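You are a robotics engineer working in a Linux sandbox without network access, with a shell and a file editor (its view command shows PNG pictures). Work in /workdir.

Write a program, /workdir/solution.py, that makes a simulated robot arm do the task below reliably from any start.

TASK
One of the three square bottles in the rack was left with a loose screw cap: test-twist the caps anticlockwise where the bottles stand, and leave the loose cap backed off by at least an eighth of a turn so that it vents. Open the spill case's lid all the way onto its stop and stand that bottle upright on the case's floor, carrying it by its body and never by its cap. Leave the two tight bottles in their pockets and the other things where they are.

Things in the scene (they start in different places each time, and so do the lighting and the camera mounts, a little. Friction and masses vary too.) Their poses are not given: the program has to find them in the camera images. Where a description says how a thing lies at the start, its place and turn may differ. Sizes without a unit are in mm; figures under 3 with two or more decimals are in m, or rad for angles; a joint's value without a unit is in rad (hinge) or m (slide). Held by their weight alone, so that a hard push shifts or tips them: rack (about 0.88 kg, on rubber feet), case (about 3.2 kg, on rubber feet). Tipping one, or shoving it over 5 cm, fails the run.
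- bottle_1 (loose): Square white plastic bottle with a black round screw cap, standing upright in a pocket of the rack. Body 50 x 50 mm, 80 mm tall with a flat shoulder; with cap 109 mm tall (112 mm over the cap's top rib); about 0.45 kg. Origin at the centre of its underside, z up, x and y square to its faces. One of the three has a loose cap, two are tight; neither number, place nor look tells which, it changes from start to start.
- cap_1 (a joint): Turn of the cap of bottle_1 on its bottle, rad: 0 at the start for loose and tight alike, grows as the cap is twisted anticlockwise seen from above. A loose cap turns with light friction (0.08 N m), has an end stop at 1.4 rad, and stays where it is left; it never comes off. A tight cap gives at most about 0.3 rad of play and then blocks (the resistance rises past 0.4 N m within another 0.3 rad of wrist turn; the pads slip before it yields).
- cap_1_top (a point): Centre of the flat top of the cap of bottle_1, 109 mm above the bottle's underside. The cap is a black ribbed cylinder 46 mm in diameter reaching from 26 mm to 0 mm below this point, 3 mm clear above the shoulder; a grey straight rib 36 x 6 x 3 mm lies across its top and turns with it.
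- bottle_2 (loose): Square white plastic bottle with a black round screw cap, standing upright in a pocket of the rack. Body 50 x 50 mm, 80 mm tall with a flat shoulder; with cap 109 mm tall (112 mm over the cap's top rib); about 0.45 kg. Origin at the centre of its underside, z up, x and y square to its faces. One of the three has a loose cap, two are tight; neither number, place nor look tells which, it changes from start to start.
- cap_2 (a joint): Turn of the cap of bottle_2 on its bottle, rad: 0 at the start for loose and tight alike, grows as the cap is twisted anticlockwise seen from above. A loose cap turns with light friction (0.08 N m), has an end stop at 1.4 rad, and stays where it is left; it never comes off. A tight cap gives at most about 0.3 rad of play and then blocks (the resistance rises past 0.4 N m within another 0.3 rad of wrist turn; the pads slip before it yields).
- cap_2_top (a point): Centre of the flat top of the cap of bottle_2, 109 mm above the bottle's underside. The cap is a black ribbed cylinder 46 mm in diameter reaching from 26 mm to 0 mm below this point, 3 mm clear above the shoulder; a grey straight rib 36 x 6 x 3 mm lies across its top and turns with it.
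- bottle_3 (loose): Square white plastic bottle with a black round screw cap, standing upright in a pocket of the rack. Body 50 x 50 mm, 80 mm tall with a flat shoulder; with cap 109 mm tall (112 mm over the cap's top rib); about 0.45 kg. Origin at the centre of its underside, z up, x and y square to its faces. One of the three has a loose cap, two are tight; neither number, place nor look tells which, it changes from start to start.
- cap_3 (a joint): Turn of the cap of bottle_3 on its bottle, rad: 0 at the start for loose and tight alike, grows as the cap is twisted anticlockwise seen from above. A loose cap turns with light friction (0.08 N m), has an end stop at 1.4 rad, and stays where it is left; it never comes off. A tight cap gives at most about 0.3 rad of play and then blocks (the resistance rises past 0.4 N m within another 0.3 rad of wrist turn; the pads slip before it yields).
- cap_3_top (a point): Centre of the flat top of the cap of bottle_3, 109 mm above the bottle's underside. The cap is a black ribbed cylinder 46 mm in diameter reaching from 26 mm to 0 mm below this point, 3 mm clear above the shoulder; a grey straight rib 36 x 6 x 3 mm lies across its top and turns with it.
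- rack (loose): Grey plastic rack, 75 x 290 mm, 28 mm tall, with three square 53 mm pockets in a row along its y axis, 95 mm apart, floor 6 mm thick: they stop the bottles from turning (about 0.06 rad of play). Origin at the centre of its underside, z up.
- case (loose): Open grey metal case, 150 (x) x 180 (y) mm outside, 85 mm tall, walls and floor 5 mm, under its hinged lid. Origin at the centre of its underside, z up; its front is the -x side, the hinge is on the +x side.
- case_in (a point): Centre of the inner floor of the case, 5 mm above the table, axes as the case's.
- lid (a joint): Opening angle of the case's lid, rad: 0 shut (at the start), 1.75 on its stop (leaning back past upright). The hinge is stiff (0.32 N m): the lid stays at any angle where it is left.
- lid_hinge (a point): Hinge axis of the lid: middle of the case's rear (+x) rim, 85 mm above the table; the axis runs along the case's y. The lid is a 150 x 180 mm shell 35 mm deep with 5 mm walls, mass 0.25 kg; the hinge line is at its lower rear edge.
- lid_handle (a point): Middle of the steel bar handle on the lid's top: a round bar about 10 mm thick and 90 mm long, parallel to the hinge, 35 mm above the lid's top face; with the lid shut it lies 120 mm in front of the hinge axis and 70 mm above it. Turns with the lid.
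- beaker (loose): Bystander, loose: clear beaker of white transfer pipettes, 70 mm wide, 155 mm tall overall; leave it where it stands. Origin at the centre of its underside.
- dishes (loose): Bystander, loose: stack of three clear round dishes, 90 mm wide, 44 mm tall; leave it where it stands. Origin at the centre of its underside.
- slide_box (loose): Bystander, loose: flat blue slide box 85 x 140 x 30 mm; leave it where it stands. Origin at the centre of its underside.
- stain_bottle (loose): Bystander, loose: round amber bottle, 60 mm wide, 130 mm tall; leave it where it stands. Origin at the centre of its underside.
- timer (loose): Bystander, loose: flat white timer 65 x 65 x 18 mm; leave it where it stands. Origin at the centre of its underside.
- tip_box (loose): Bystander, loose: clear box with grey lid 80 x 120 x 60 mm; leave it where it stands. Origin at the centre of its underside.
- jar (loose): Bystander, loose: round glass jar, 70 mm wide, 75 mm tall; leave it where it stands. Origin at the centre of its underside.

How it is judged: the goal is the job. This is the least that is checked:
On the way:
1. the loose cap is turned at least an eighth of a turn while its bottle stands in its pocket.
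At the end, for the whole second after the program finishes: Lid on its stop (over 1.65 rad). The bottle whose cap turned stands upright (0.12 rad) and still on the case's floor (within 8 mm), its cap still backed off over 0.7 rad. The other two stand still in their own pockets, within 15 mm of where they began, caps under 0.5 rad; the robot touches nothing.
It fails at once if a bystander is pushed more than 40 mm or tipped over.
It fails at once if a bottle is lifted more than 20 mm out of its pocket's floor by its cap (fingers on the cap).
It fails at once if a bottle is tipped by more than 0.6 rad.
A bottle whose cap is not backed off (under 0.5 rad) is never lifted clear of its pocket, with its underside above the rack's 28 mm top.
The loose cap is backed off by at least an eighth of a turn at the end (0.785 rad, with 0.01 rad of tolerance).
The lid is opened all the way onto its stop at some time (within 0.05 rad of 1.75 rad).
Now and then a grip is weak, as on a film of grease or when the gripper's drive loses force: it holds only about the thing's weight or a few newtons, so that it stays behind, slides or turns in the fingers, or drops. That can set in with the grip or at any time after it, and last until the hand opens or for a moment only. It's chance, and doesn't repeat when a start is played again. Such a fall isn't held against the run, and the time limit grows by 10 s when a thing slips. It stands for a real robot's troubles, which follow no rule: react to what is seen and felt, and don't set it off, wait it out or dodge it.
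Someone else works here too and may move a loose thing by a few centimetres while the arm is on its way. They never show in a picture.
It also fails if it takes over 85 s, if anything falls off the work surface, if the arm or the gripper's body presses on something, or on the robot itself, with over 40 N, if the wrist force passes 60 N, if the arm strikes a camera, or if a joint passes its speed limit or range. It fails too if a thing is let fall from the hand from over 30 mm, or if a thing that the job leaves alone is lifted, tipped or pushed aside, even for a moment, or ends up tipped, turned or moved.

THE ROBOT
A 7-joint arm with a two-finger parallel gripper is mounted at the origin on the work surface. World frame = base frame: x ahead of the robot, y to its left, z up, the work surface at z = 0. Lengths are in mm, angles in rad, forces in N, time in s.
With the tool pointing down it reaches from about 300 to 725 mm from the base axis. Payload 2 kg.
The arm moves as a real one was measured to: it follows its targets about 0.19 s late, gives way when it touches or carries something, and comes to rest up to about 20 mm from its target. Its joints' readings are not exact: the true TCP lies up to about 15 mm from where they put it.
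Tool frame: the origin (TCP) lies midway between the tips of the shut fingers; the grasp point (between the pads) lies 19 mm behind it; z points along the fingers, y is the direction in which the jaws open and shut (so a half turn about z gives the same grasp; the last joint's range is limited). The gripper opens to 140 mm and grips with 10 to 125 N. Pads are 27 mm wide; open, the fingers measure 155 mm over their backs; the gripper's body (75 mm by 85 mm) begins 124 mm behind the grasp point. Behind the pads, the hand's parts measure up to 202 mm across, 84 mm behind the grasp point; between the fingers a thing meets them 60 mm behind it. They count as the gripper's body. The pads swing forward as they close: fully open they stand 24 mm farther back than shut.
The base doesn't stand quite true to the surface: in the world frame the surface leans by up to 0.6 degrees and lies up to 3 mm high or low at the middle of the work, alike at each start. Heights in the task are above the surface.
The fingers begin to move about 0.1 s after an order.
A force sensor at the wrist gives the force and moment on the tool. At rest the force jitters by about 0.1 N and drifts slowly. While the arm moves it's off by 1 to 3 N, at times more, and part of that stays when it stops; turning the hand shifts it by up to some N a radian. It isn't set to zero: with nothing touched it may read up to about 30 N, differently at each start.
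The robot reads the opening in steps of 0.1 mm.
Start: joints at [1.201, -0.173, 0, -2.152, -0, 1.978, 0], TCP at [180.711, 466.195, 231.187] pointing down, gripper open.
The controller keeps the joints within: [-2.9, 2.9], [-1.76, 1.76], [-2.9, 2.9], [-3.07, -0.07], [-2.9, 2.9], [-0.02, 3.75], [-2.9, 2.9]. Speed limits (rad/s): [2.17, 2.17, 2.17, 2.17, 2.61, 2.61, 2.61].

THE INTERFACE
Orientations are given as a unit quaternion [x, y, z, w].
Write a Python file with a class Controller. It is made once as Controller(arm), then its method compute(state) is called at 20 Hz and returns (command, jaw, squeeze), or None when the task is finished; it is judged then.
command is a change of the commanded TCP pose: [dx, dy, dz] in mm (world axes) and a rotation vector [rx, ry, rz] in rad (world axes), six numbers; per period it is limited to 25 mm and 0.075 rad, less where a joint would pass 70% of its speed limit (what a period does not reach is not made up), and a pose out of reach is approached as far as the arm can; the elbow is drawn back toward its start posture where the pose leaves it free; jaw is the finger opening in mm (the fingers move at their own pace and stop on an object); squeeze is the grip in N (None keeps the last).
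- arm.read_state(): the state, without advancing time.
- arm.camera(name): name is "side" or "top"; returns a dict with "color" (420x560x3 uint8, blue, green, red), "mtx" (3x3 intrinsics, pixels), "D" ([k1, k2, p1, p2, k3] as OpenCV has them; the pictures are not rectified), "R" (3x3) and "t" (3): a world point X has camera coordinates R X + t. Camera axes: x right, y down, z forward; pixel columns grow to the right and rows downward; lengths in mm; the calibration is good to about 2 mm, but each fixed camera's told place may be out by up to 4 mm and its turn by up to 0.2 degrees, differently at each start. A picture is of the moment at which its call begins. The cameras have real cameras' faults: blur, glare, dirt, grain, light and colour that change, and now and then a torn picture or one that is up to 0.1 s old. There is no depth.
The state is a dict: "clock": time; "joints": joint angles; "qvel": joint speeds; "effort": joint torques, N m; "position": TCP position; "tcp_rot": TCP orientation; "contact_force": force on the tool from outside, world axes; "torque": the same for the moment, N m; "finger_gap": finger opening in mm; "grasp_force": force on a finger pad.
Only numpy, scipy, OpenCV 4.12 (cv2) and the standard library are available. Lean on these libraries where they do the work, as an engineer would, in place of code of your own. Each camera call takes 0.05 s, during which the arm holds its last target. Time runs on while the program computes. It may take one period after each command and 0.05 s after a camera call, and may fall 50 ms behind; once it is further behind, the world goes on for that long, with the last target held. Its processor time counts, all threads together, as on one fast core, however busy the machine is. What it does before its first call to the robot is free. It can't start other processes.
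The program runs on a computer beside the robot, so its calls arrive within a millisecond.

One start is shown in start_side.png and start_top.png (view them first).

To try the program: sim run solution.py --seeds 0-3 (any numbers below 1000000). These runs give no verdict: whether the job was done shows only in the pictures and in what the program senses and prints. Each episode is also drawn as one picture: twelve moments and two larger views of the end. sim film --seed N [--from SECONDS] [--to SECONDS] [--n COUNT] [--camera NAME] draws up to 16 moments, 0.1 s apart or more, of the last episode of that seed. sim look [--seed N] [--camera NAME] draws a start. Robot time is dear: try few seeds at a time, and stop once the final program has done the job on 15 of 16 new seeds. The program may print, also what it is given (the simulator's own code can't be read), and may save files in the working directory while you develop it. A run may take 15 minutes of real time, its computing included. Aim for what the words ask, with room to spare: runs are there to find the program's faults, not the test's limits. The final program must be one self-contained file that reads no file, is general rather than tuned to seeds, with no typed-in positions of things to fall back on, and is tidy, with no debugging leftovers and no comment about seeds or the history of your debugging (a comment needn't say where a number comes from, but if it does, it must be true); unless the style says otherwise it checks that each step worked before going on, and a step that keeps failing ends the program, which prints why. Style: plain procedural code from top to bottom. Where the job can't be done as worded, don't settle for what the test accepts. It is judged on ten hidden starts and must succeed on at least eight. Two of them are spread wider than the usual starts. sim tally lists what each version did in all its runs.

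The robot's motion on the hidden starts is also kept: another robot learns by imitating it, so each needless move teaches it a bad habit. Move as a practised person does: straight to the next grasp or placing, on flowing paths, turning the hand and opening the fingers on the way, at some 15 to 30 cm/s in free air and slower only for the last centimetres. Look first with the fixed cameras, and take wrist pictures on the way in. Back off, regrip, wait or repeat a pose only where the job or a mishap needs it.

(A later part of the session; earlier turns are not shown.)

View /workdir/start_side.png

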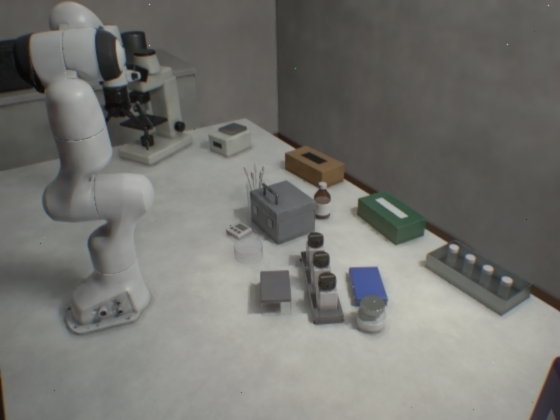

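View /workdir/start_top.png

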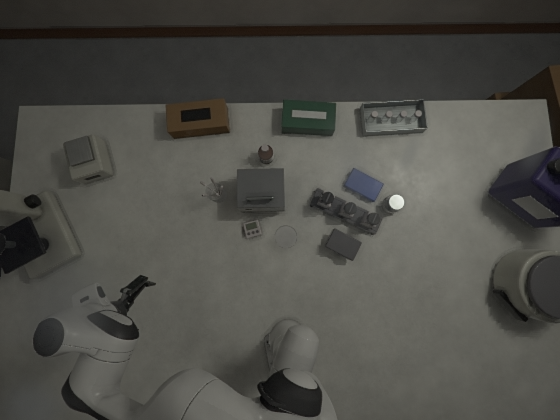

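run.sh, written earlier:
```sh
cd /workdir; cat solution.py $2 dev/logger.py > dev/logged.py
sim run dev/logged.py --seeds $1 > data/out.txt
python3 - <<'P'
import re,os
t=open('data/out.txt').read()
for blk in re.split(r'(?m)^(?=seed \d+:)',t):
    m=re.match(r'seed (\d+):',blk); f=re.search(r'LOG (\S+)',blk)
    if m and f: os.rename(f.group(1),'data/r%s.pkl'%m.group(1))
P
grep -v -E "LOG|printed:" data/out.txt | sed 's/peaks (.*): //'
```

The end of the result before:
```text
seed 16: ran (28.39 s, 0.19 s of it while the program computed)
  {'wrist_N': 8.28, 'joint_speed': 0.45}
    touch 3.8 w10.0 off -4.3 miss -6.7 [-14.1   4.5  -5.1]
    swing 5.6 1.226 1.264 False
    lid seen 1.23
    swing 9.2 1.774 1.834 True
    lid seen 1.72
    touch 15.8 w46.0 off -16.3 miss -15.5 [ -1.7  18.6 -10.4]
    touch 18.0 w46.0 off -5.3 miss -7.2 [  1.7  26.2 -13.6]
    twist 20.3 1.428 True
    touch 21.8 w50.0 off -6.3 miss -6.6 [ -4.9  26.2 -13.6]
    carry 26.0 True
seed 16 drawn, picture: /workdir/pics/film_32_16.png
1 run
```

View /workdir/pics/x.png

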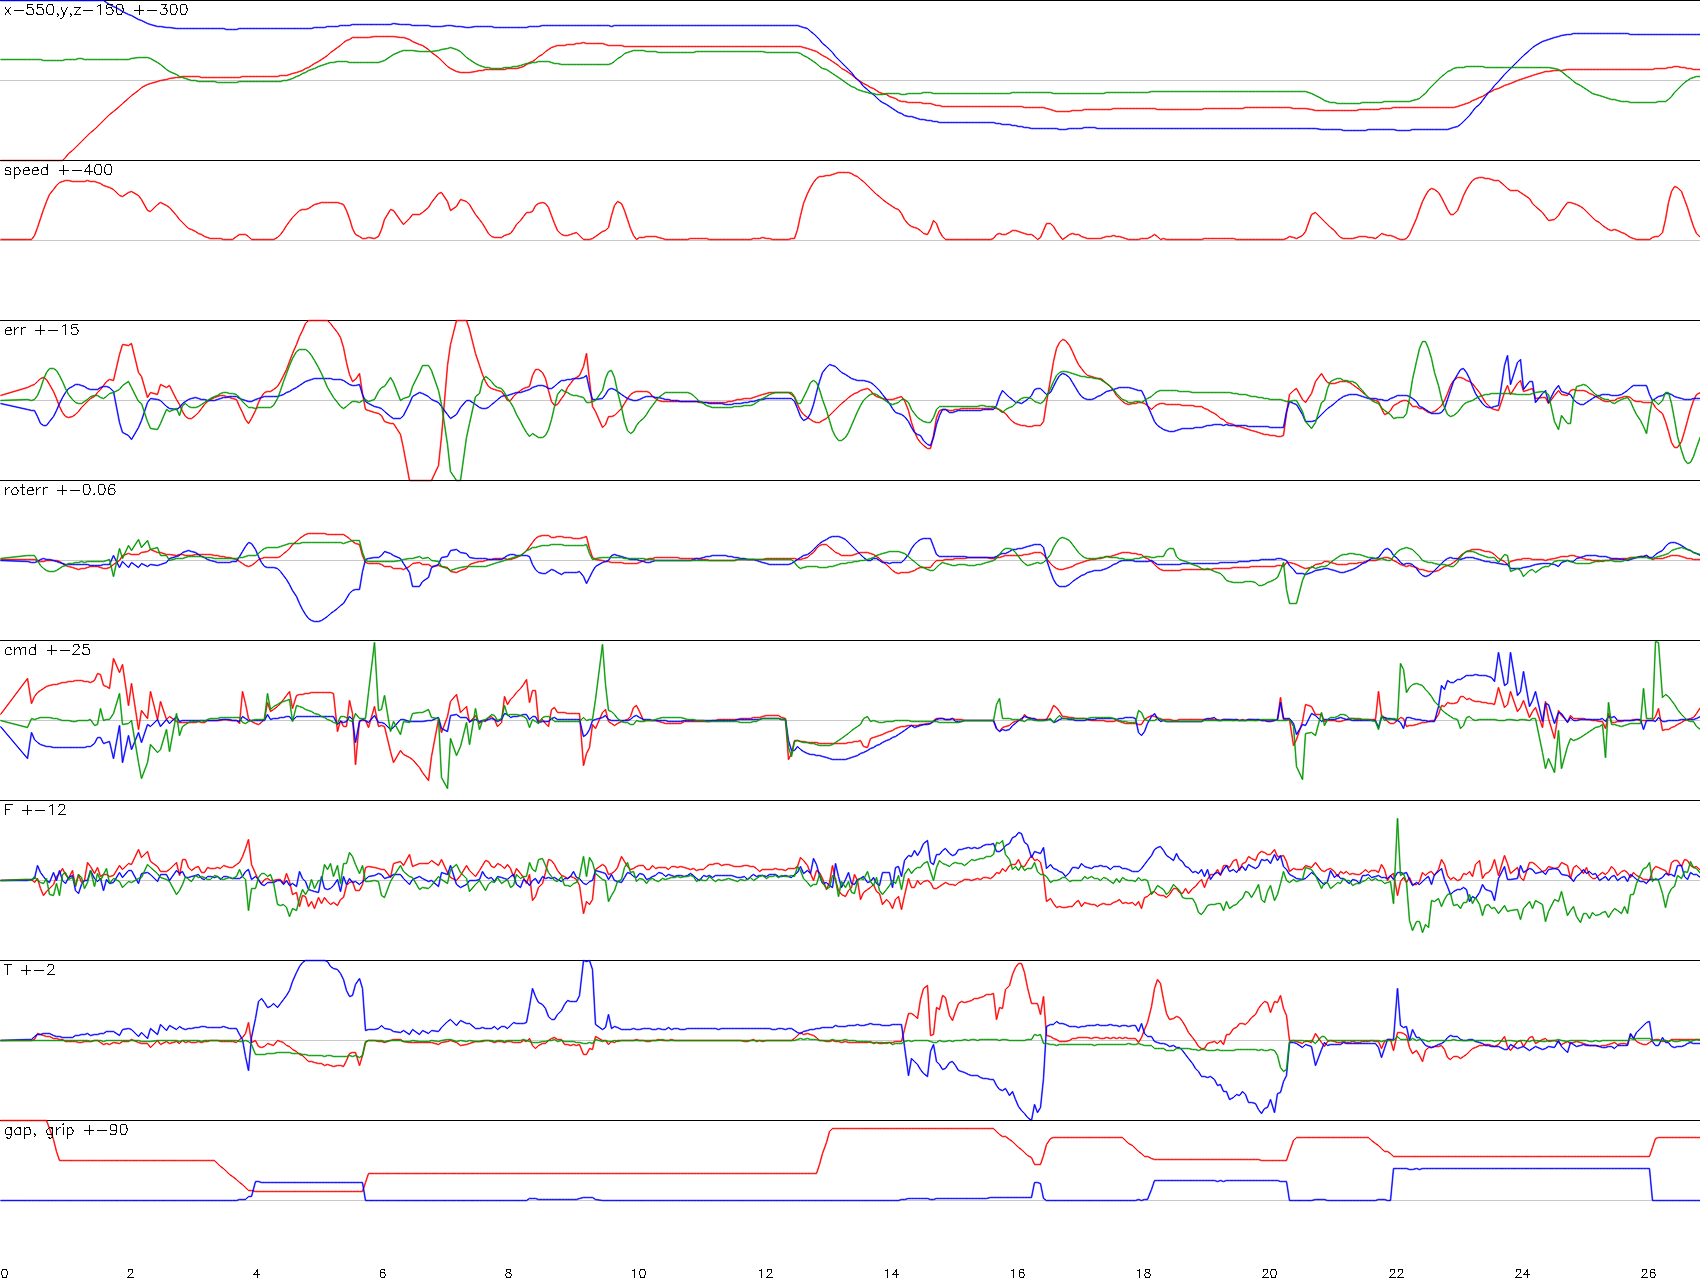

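```bash
cd /workdir; cat > dev/ed.py <<'E'
s=open('/workdir/solution.py').read()
def rep(a,b):
    global s
    assert s.count(a)==1,(a,s.count(a)); s=s.replace(a,b); open('/workdir/solution.py','w').write(s)
def between(a,b,t):
    i=s.index(a); rep(s[i:s.index(b,i)],t)
E
PYTHONPATH=dev python3 - <<'E'
from ed import rep,between
between('    def delay_until_clear','    rise = (','''    def delay_until_clear(new):
        new.start = max(s.start for s in robot.strokes)
        while any(s.start + s.time > new.start for s in robot.strokes[:-1]):
            points = path_at(robot, new.start + np.arange(0, 4, PERIOD))
            if np.all(points[:, 2] > floor(points) - 1):
                return
            new.start += PERIOD

''')
rep('''    if free:
        limit''','''    if free and robot.overrun == 1:
        limit''')
between('    change[:3] /= max','    spin =','''    joint_steps = np.linalg.pinv(jacobian(robot.state)) @ change
    joint_steps[3] = elbow_bend(robot.sent + change) - elbow_bend(robot.sent)
    robot.overrun = max(1.0, np.linalg.norm(change[:3]) / 24.5, np.linalg.norm(change[3:]) / 0.072,
                        *np.abs(joint_steps / JOINT_STEP_LIMIT))
    change /= robot.overrun
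''')
rep("sent=pose,","sent=pose, overrun=1.0,")
rep("** 0.5 * 1.7)","** 0.5 * 1.8)")
rep("looked_at + 0.14","looked_at + 0.19")
rep('''    forces = [upward_force(robot)]
    while robot.strokes:
        yield from tick(robot)
        forces.append(upward_force(robot))
        if min(forces[-2:]) - np.median(forces) > 7:
''','''    forces = []
    while robot.strokes:
        yield from tick(robot)
        forces.append(side_force(robot) + upward_force(robot) * UP)
        if len(forces) > 6 and np.any(np.abs(forces[-2:] - np.median(forces[-14:], axis=0)).min(0) > [2.5, 2.5, 7]):
            print(f"bump {robot.state['clock']:.1f}")  #DBG
''')
E
bash dev/run.sh 16; python3 dev/plot.py 16; python3 dev/show.py 16 3.3 4.3 1
```

View /workdir/pics/x.png

```text
seed 16: ran (23.63 s, 0.23 s of it while the program computed)
  {'wrist_N': 7.17, 'joint_speed': 0.44}
    touch 3.9 w10.0 off -4.3 miss -6.7 [-14.1   4.5  -5.1]
    swing 5.6 1.213 1.250 False
    lid seen 1.26
    swing 9.2 1.758 1.823 True
    lid seen 1.75
    touch 13.2 w46.0 off -4.3 miss -4.5 [-5.6  7.1 -5.3]
    twist 15.5 1.493 True
    touch 17.2 w50.0 off 1.8 miss 1.1 [-4.5  7.1 -5.3]
    carry 21.3 True
seed 16 drawn, picture: /workdir/pics/film_33_16.png
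1 run
3.33 pull_li/grip [559.9 191.9 143.2] 1.68 e [-0.3 -0.2 -0.2  0.4  0.0  0.2] F [ 4.7 -0.1  3.5] T [-13.1  15.1   7.2] 41 44.0 0.0
3.38 pull_li/grip [559.5 191.9 142.8] 1.68 e [ 0.1 -0.2  0.3  0.4 -0.0  0.2] F [ 4.9 -0.3  4.2] T [-11.7  12.6   8.3] 38 44.0 0.0
3.43 pull_li/grip [559.1 191.8 142.4] 1.68 e [ 0.5 -0.1  0.6  0.4 -0.1  0.2] F [ 5.1 -0.2  4.1] T [-13.1  11.9   7.3] 35 44.0 0.0
3.48 pull_li/grip [558.9 191.6 142.1] 1.68 e [ 0.7  0.0  1.0  0.3 -0.2  0.1] F [ 5.2 -0.6  3.9] T [-13.9  11.9   4.9] 32 41.1 0.0
3.53 pull_li/grip [558.8 191.5 141.8] 1.68 e [ 0.9  0.2  1.3  0.3 -0.2  0.1] F [ 5.1 -0.4  3.5] T [-13.6  13.1   6.3] 29 38.1 0.0
3.58 pull_li/grip [558.8 191.3 141.6] 1.68 e [ 0.9  0.3  1.5  0.3 -0.2  0.1] F [ 5.1 -0.0  3.6] T [-14.3  13.3   7.9] 26 35.1 0.0
3.63 pull_li/grip [558.9 191.2 141.6] 1.68 e [ 0.7  0.5  1.5  0.2 -0.2  0.1] F [ 5.2 -0.3  3.8] T [-14.7  11.2   7.3] 23 32.1 0.0
3.68 pull_li/grip [559.1 191.1 141.7] 1.68 e [ 0.5  0.6  1.4  0.1 -0.2  0.1] F [ 5.0 -0.6  3.7] T [-14.8  11.0   6.9] 20 29.1 0.0
3.73 pull_li/grip [559.3 191.1 141.8] 1.68 e [ 0.3  0.6  1.3  0.1 -0.1  0.1] F [ 5.6 -0.5  3.9] T [-17.6  10.0   6.5] 17 26.1 0.0
3.78 pull_li/grip [559.5 191.1 141.8] 1.68 e [ 0.1  0.6  1.2  0.1 -0.1  0.1] F [ 5.6 -0.5  4.2] T [-16.6   9.8   6.2] 14 23.1 0.0
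3.83 pull_li/grip [560.8 191.4 142.5] 1.68 e [-1.2  0.3  0.6 -0.1  0.3  0.2] F [ 6.3 -0.3  4.5] T [-9.9 -6.3  5.7] 11 20.1 0.0
3.88 pull_li/grip [562.0 191.6 143.2] 1.68 e [-1.8  0.1 -0.1 -0.3  0.6  0.2] F [6.7 0.1 4.4] T [ -1.7 -24.7   6.8] 11 17.1 0.4
3.93 pull_li/grip [563.2 191.9 143.8] 1.68 e [-1.6  0.0 -0.7 -0.4  1.0  0.3] F [8.0 0.3 2.9] T [  6.3 -67.9   3.4] 0 14.1 1.1
3.98 pull_li/grip [564.4 192.1 144.5] 1.68 e [-1.3  0.0 -1.4 -0.5  1.3  0.3] F [ 9.6  1.3 -1.4] T [ 34.0 -95.6   5.8] 0 11.2 3.5
4.03 pull_li/grip [564.7 192.1 144.5] 1.68 e [-0.1  0.1 -1.4 -0.4  1.2  0.3] F [5.9 0.1 1.8] T [-15.4 -21.2  -2.7] 0 11.2 3.6
4.08 pull_li/grip [564.7 192.0 144.5] 1.68 e [ 0.9  0.3 -1.5 -0.2  0.8  0.4] F [ 4.8 -0.2  1.7] T [-10.3  30.7 -27.2] 0 9.8 20.7
4.13 pull_li/grip [564.8 192.0 144.5] 1.68 e [ 1.4  0.4 -1.4 -0.0  0.3  0.5] F [ 3.2 -1.0  4.0] T [-26.3  72.3 -29.5] 0 9.8 20.5
4.18 pull_li/grip [564.7 191.9 144.5] 1.68 e [ 1.5  0.5 -1.4  0.1 -0.2  0.7] F [ 3.1 -1.6  4.6] T [-29.2  79.7 -29.3] 0 9.8 20.3
4.23 pull_li/grip [564.7 191.9 144.5] 1.68 e [ 1.6  0.6 -1.4  0.2 -0.4  0.8] F [ 3.3 -1.3  4.6] T [-26.7  73.3 -26.7] 0 9.8 20.0
4.28 pull_li/swing_l [564.7 191.9 144.5] 1.68 e [ 2.2  0.6 -0.5  0.2 -0.5  0.9] F [ 3.7 -1.0  4.1] T [-23.0  62.0 -25.0] 0 9.8 19.8
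```

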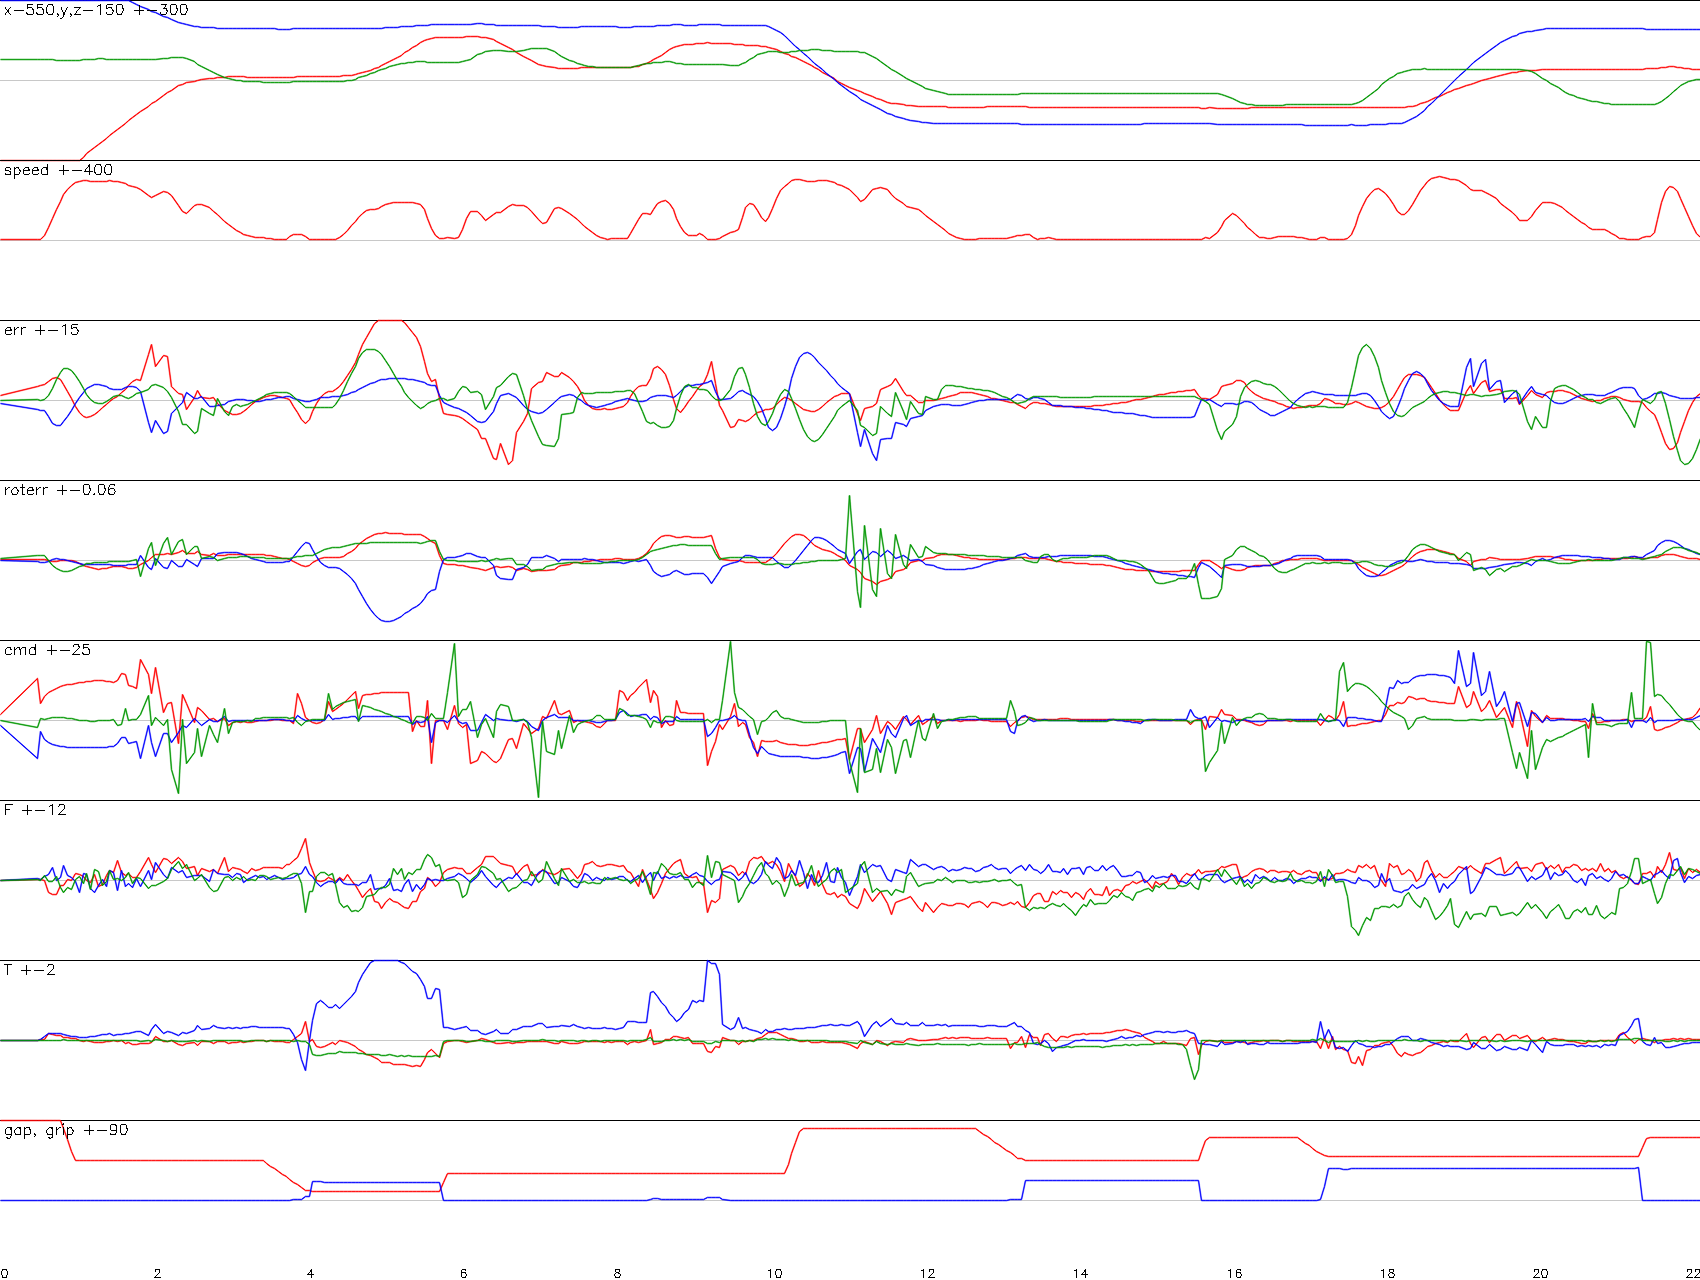

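```bash
cd /workdir; bash dev/run.sh 1,4,5,11; sim tally | tail -2
```

```text
seed 1: ran (22.34 s, 0.24 s of it while the program computed)
  {'wrist_N': 10.51, 'joint_speed': 0.44}
    touch 4.1 w10.0 off -5.8 miss -6.7 [-18.6  -8.9  -1. ]
    swing 5.9 1.227 1.262 False
    lid seen 1.23
    swing 9.5 1.750 1.812 True
    lid seen 1.75
    touch 13.0 w46.0 off -5.8 miss -7.3 [-8.7 -3.8 -3.4]
    twist 15.4 1.493 True
    carry 20.0 True
seed 4: ran (22.57 s, 0.17 s of it while the program computed)
  {'wrist_N': 6.35, 'joint_speed': 0.45}
    touch 3.9 w10.0 off -2.8 miss -5.4 [-16.6   2.5  -4. ]
    swing 5.7 1.222 1.265 False
    lid seen 1.27
    swing 9.3 1.757 1.810 True
    lid seen 1.71
    touch 13.2 w46.0 off -2.8 miss -3.5 [-10.    3.3  -5.3]
    twist 15.5 1.491 True
    carry 20.2 True
seed 5: ran (23.49 s, 0.19 s of it while the program computed)
  {'wrist_N': 6.34, 'joint_speed': 0.53}
    touch 3.6 w10.0 off -4.3 miss -4.6 [-12.2   5.2  -0.6]
    swing 5.3 1.205 1.254 False
    lid seen 1.26
    swing 8.6 1.754 1.797 True
    lid seen 1.75
    touch 12.0 w46.0 off -2.8 miss -2.1 [-8.7  4.8  0.7]
    twist 14.2 1.468 True
    touch 15.7 w50.0 off 3.4 miss 2.4 [-7.1  7.1 -0.6]
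    carry 17.1 False
    carry 20.2 False
    carry 21.9 False
    Stopped: the bottle cannot be carried to the case
seed 11: ran (26.89 s, 0.19 s of it while the program computed)
  {'wrist_N': 10.53, 'joint_speed': 0.44}
    touch 3.0 w10.0 off -5.8 miss -5.1 [-11.1   6.9  -3.3]
    swing 5.4 1.753 1.831 True
    lid seen 1.75
    touch 9.6 w46.0 off -7.3 miss -6.6 [-0.6  9.8 -4.7]
    twist 10.5 0.286 True
    twist 13.4 0.285 True
    touch 15.7 w46.0 off -2.3 miss -2.8 [ 0.9 12.1 -6.3]
    twist 17.9 1.478 True
    carry 24.5 True
seed 1 drawn, picture: /workdir/pics/film_37_1.png
seed 4 drawn, picture: /workdir/pics/film_37_4.png
seed 5 drawn, picture: /workdir/pics/film_37_5.png
seed 11 drawn, picture: /workdir/pics/film_37_11.png
4 run
version 9, dev/logged.py: 5 runs, on seeds 1,4-5,11,16; peak wrist force 10 N, highest fall 91 mm, largest shift of a thing to be left alone 630 mm
The program as it stands hasn't run.
```

```bash
cd /workdir; python3 dev/show.py 5 15.5 17.5 1; sim film --seed 5 --from 15.8 --to 17.6 --n 12
```

View /workdir/pics/film_37_5.png

```text
15.54 move_bo/grip [543.7  38.4  51.1] 2.04 e [-1.0 -0.2  0.2 -0.3  0.0 -0.1] F [-0.6 -8.4 -1.5] T [-52.8  -5.7  14.7] 55 64.1 0.0
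15.59 move_bo/grip [543.9  38.4  51.6] 2.04 e [-1.3 -0.3 -0.4 -0.3  0.1 -0.1] F [-0.5 -8.5 -1.5] T [-51.2  -5.1  14.1] 52 61.1 0.0
15.64 move_bo/grip [544.2  38.4  52.1] 2.04 e [-1.5 -0.3 -0.8 -0.3  0.2 -0.0] F [-0.4 -8.6 -1.3] T [-51.1  -4.4  13.2] 49 58.1 0.0
15.69 move_bo/grip [543.6  38.3  52.2] 2.04 e [-1.3 -0.7 -0.6 -0.3  0.2 -0.0] F [-1.6 -9.6  0.3] T [-86.3  49.0  13.9] 47 55.2 1.0
15.74 move_bo/grip [542.2  37.8  52.4] 2.04 e [-0.4 -1.0 -0.3 -0.2  0.0  0.1] F [-1.2 -9.1 -2.0] T [-64.6  10.6  13.5] 47 52.1 0.3
15.79 move_bo/grip [541.1  37.4  52.6] 2.03 e [ 0.2 -1.3 -0.2 -0.1 -0.1  0.1] F [-0.3 -8.8 -4.6] T [-58.3 -10.7  13.5] 47 49.6 16.3
15.84 move_bo/grip [540.7  37.4  52.7] 2.03 e [ 0.4 -1.5 -0.1 -0.1 -0.1  0.1] F [ 0.0 -7.8 -1.9] T [-27.4 -28.7  13.8] 47 49.1 35.3
15.89 move_bo/grip [540.7  37.4  52.7] 2.04 e [ 0.4 -1.5 -0.1 -0.1 -0.1  0.1] F [-0.5 -8.1 -2.8] T [-39.0 -15.5  13.1] 47 49.1 35.1
15.94 move_bo/carry [540.7  37.4  52.7] 2.04 e [ 0.4 -1.5  1.5 -0.1 -0.1  0.1] F [-0.4 -8.0 -3.0] T [-37.5 -15.7  13.8] 47 49.1 35.1
15.99 move_bo/carry [540.7  37.4  52.7] 2.04 e [ 0.4 -1.5  5.8 -0.1 -0.1  0.1] F [-0.3 -8.0 -3.0] T [-37.4 -15.2  12.9] 47 49.1 35.1
16.04 move_bo/carry [540.7  37.4  52.8] 2.04 e [ 0.4 -1.5 12.2 -0.1 -0.1  0.1] F [ 0.0 -7.7 -4.3] T [-34.9 -24.0  12.9] 47 49.1 35.1
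16.09 move_bo/carry [540.7  37.2  53.5] 2.04 e [ 0.4 -1.3 19.7 -0.0 -0.1 -0.0] F [-0.9 -8.6 -6.7] T [-56.5  -1.5  13.6] 47 49.1 35.0
16.14 move_bo/carry [540.9  37.0  56.3] 2.04 e [ 0.2 -1.1 26.2  0.1 -0.4 -0.1] F [-1.2 -8.9 -7.6] T [-57.6   4.0  16.5] 47 49.1 35.1
16.19 move_bo/carry [541.7  37.0  62.0] 2.04 e [-0.6 -1.1 30.7  0.1 -0.6 -0.2] F [-0.4 -8.7 -8.5] T [-55.7  -8.2  15.1] 47 49.1 35.1
16.24 move_bo/carry [542.0  36.9  70.0] 2.04 e [-0.8 -1.0 33.4  0.2 -1.0 -0.2] F [-0.3 -9.7 -8.2] T [-66.5   6.1  18.4] 47 49.1 35.2
16.29 move_bo/carry [542.2  37.0  79.8] 2.04 e [-1.1 -1.1 34.4  0.2 -1.2 -0.2] F [ 1.0 -8.8 -7.2] T [-52.8  -9.2  14.7] 47 49.1 35.2
16.34 move_bo/carry [542.8  37.0  91.3] 2.04 e [-1.7 -1.2 33.5  0.1 -1.2 -0.2] F [-0.7 -8.4 -5.1] T [-53.8 -16.7  14.0] 47 49.1 35.2
16.39 move_bo/carry [543.2  37.1 103.7] 2.04 e [-2.1 -1.3 31.3  0.1 -1.1 -0.2] F [ 0.9 -8.8 -5.6] T [-52.7 -19.5  16.3] 47 49.1 35.2
16.44 move_bo/carry [543.2  37.2 116.4] 2.04 e [-2.1 -1.3 28.1  0.1 -1.0 -0.2] F [ 0.7 -8.5 -5.8] T [-53.0 -17.2  15.6] 47 49.1 35.2
16.49 move_bo/carry [542.8  37.2 128.9] 2.04 e [-1.7 -1.3 24.3  0.0 -0.8 -0.2] F [ 0.3 -7.5 -4.1] T [-51.1 -13.9  14.3] 47 49.1 35.2
16.54 move_bo/carry [542.1  37.2 140.7] 2.04 e [-1.0 -1.3 20.3  0.0 -0.6 -0.2] F [ 0.4 -8.2 -5.3] T [-52.0 -11.7  17.1] 47 49.1 35.2
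16.59 move_bo/carry [540.5  37.1 160.5] 2.04 e [ 1.0  5.2 12.8 -0.0 -0.3 -2.0] F [ 0.2 -7.8 -6.1] T [-52.8  -8.1  14.3] 47 49.1 35.2
16.69 move_bo/carry [539.8  37.0 168.2] 2.04 e [ 2.1 12.6  9.7 -0.1 -0.2 -4.1] F [-0.8 -8.7 -3.4] T [-53.1   0.4  15.0] 47 49.1 35.2
16.74 move_bo/carry [539.4  37.0 173.9] 2.04 e [ 3.0 21.8  7.4 -0.1 -0.1 -6.7] F [-0.4 -9.1 -3.3] T [-63.2  -2.6  17.3] 47 49.1 35.2
16.79 move_bo/carry [539.1  41.8 181.3] 2.00 e [ 4.5 39.8  4.1 -0.1 -0.2 -9.7] F [ -2.4 -11.0  -3.1] T [-96.7   3.6  20.8] 47 49.1 35.2
16.89 move_bo/carry [539.3  49.1 183.7] 1.97 e [ 5.0 45.1  2.5 -0.0 -0.2 -9.8] F [  0.5 -10.3  -4.6] T [-87.2  -9.5  14.9] 47 49.1 35.2
16.94 move_bo/carry [539.4  58.9 185.8] 1.94 e [  5.6  48.3   0.8  -0.0  -0.1 -10.9] F [-0.1 -9.1 -4.2] T [-80.4  -9.7  22.3] 47 49.1 35.2
16.99 move_bo/carry [539.8  83.3 188.2] 1.87 e [  6.6  49.6  -1.6  -0.0  -0.1 -11.3] F [ 1.6 -8.5 -1.9] T [-72.4  -0.3  21.2] 47 49.1 35.2
17.09 move_bo/carry [540.6  98.0 188.4] 1.83 e [  6.5  47.1  -1.8  -0.1  -0.1 -10.6] F [ 1.4 -7.3 -2.9] T [-49.1  -6.0  16.1] 47 49.1 35.2
17.14 move_bo/let_go [541.5 112.8 188.0] 1.80 e [0.0 0.0 0.0 0.0 0.0 0.0] F [ 0.7 -9.5 -3.5] T [-41.5 -10.3  23.6] 70 49.1 35.2
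17.19 move_bo/let_go [542.3 126.8 187.4] 1.77 e [ -0.8 -14.0   0.7  -0.1  -0.0   3.3] F [ 1.4 -8.6 -6.6] T [-49.6  -8.0  23.7] 70 49.1 35.2
17.24 move_bo/let_go [543.2 140.2 186.8] 1.73 e [ -1.7 -27.4   1.2  -0.1  -0.1   6.8] F [ 2.1 -5.8 -4.4] T [-15.8 -14.5  14.8] 70 49.1 35.1
17.29 move_bo/let_go [544.4 150.5 186.7] 1.72 e [ -2.9 -37.8   1.3  -0.1   0.1   7.9] F [ 0.8 -2.8  0.2] T [ 15.0 -10.9  13.8] 70 59.0 0.0
17.34 move_bo/reach [545.4 154.2 187.5] 1.73 e [ -4.0 -43.6  -0.5  -0.1   0.3   7.9] F [ 0.3 -2.6 -0.5] T [ 20.9 -11.1  16.4] 70 69.1 0.0
17.39 move_bo/reach [548.4 142.5 190.1] 1.75 e [ -7.1 -45.6 -10.7   0.0   0.6   9.6] F [-1.6 -3.9  0.4] T [-12.3   2.0  22.6] 70 70.0 0.0
17.49 move_bo/reach [549.7 131.3 190.8] 1.77 e [ -8.7 -43.8 -17.7   0.1   0.6  10.4] F [ 0.1 -6.5  1.2] T [-34.3 -11.4  22.0] 70 70.0 0.0
picture: /workdir/pics/part_0_5.png
```

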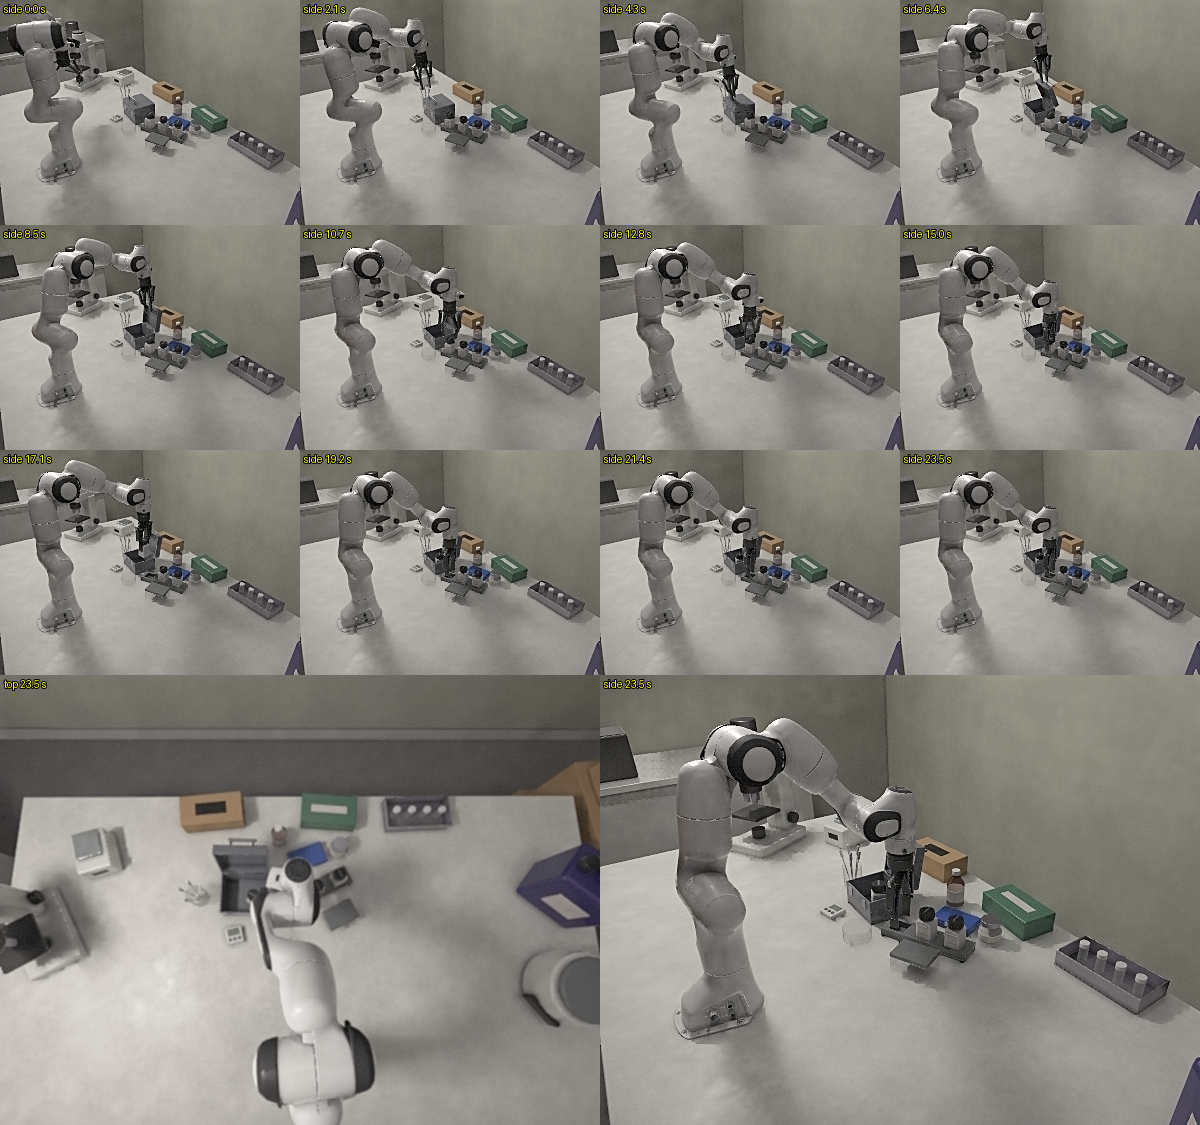

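```bash
cd /workdir; sim tally | tail -7; cat > /tmp/h.py <<'E'
import sys,pickle; sys.path.insert(0,'/workdir')
from solution import *
def project(v,X):
    a=(X-v.eye)@v.KR.T; return a[...,:2]/a[...,2:]
rows=[]
for s in (16,11,5):
    log,pics=pickle.load(open(f'/workdir/data/r{s}.pkl','rb'));pose=log[0]['things']['case'][0];row=[]
    print(s,[round(p[1]['clock'],1) for p in pics][:30],log[-1]['things'])
    k=min(range(len(pics)),key=lambda i:abs(pics[i][1]['clock']-(11.5 if s!=11 else 8.3)))
    for i,a in ((2,0),(k,1.75),(-2,1.75)):
        c=pics[i][2];v=make_view([c]);u=project(v,to_world(pose,[30,0,100])).round()
        im=cv2.resize(cv2.normalize(cv2.getRectSubPix(c['color'],(95,101),tuple(u)),None,0,255,32),None,fx=5,fy=5,interpolation=cv2.INTER_CUBIC)
        P=np.vstack([sights_of(case_shape(a),pose,[v])[0][1][0]]+[on_lid(HANDLE,a)+[0,y,0] for y in (-45,0,45)])
        for p in project(v,to_world(pose,P)): cv2.circle(im,tuple(((p-u+[47.5,50.5])*5-.5).round().astype(int)),1,(0,0,255),-1)
        row.append(im)
    rows.append(np.hstack(row))
cv2.imwrite('/workdir/pics/x.png',np.vstack(rows))
E
python3 /tmp/h.py
```

View /workdir/pics/x.png

```text
version 4, dev/logged.py: 1 runs, on seeds 19; peak wrist force 20 N, highest fall 1 mm, largest shift of a thing to be left alone 411 mm
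version 5, dev/exp2.py: 1 runs, on seeds 19; peak wrist force 2 N, highest fall 0 mm, largest shift of a thing to be left alone 0 mm
version 6, dev/exp2.py: 1 runs, on seeds 19; peak wrist force 2 N, highest fall 0 mm, largest shift of a thing to be left alone 0 mm
version 7, dev/logged.py: 1 runs, on seeds 16; peak wrist force 28 N, highest fall 0 mm, largest shift of a thing to be left alone 0 mm
version 8, dev/logged.py: 1 runs, on seeds 16; peak wrist force 8 N, highest fall 2 mm, largest shift of a thing to be left alone 382 mm
version 9, dev/logged.py: 5 runs, on seeds 1,4-5,11,16; peak wrist force 10 N, highest fall 91 mm, largest shift of a thing to be left alone 630 mm
The program as it stands hasn't run.
16 [0.0, 0.1, 0.1, 0.1, 1.8, 2.0, 2.2, 2.4, 2.6, 2.8, 5.8, 6.1, 6.3, 6.5, 6.7, 6.9, 7.1, 7.3, 9.4, 11.1, 11.3, 11.5, 11.7, 11.9, 12.1, 15.8, 16.0, 19.0, 19.2, 19.4] {'case': (array([5.932e+02, 2.017e+02, 1.150e-01]), np.float64(1.010058879852295)), 'rack': (array([ 4.424e+02, -2.558e+02,  1.000e-02]), np.float64(1.4358911514282227))}
11 [0.0, 0.1, 0.1, 0.1, 1.1, 1.3, 1.5, 1.7, 1.9, 5.6, 7.5, 7.7, 7.9, 8.1, 8.3, 8.5, 11.0, 11.2, 11.4, 11.6, 11.8, 13.9, 14.1, 14.3, 14.5, 14.7, 18.2, 18.4, 22.1, 22.3] {'case': (array([ 4.326e+02,  2.700e+02, -3.000e-02]), np.float64(1.1841516494750977)), 'rack': (array([ 434.2  , -285.   ,   -0.685]), np.float64(1.355258822441101))}
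5 [0.0, 0.1, 0.1, 0.1, 1.6, 1.8, 2.0, 2.2, 2.4, 2.6, 5.5, 5.8, 6.0, 6.2, 6.4, 6.6, 6.8, 7.0, 8.8, 9.6, 9.8, 10.0, 10.2, 10.4, 10.6, 10.8, 14.5, 14.7, 16.6, 16.8] {'case': (array([ 5.517e+02,  2.205e+02, -4.000e-02]), np.float64(1.1045783758163452)), 'rack': (array([ 5.766e+02, -4.200e+01,  4.650e-01]), np.float64(1.0509889125823975))}
```

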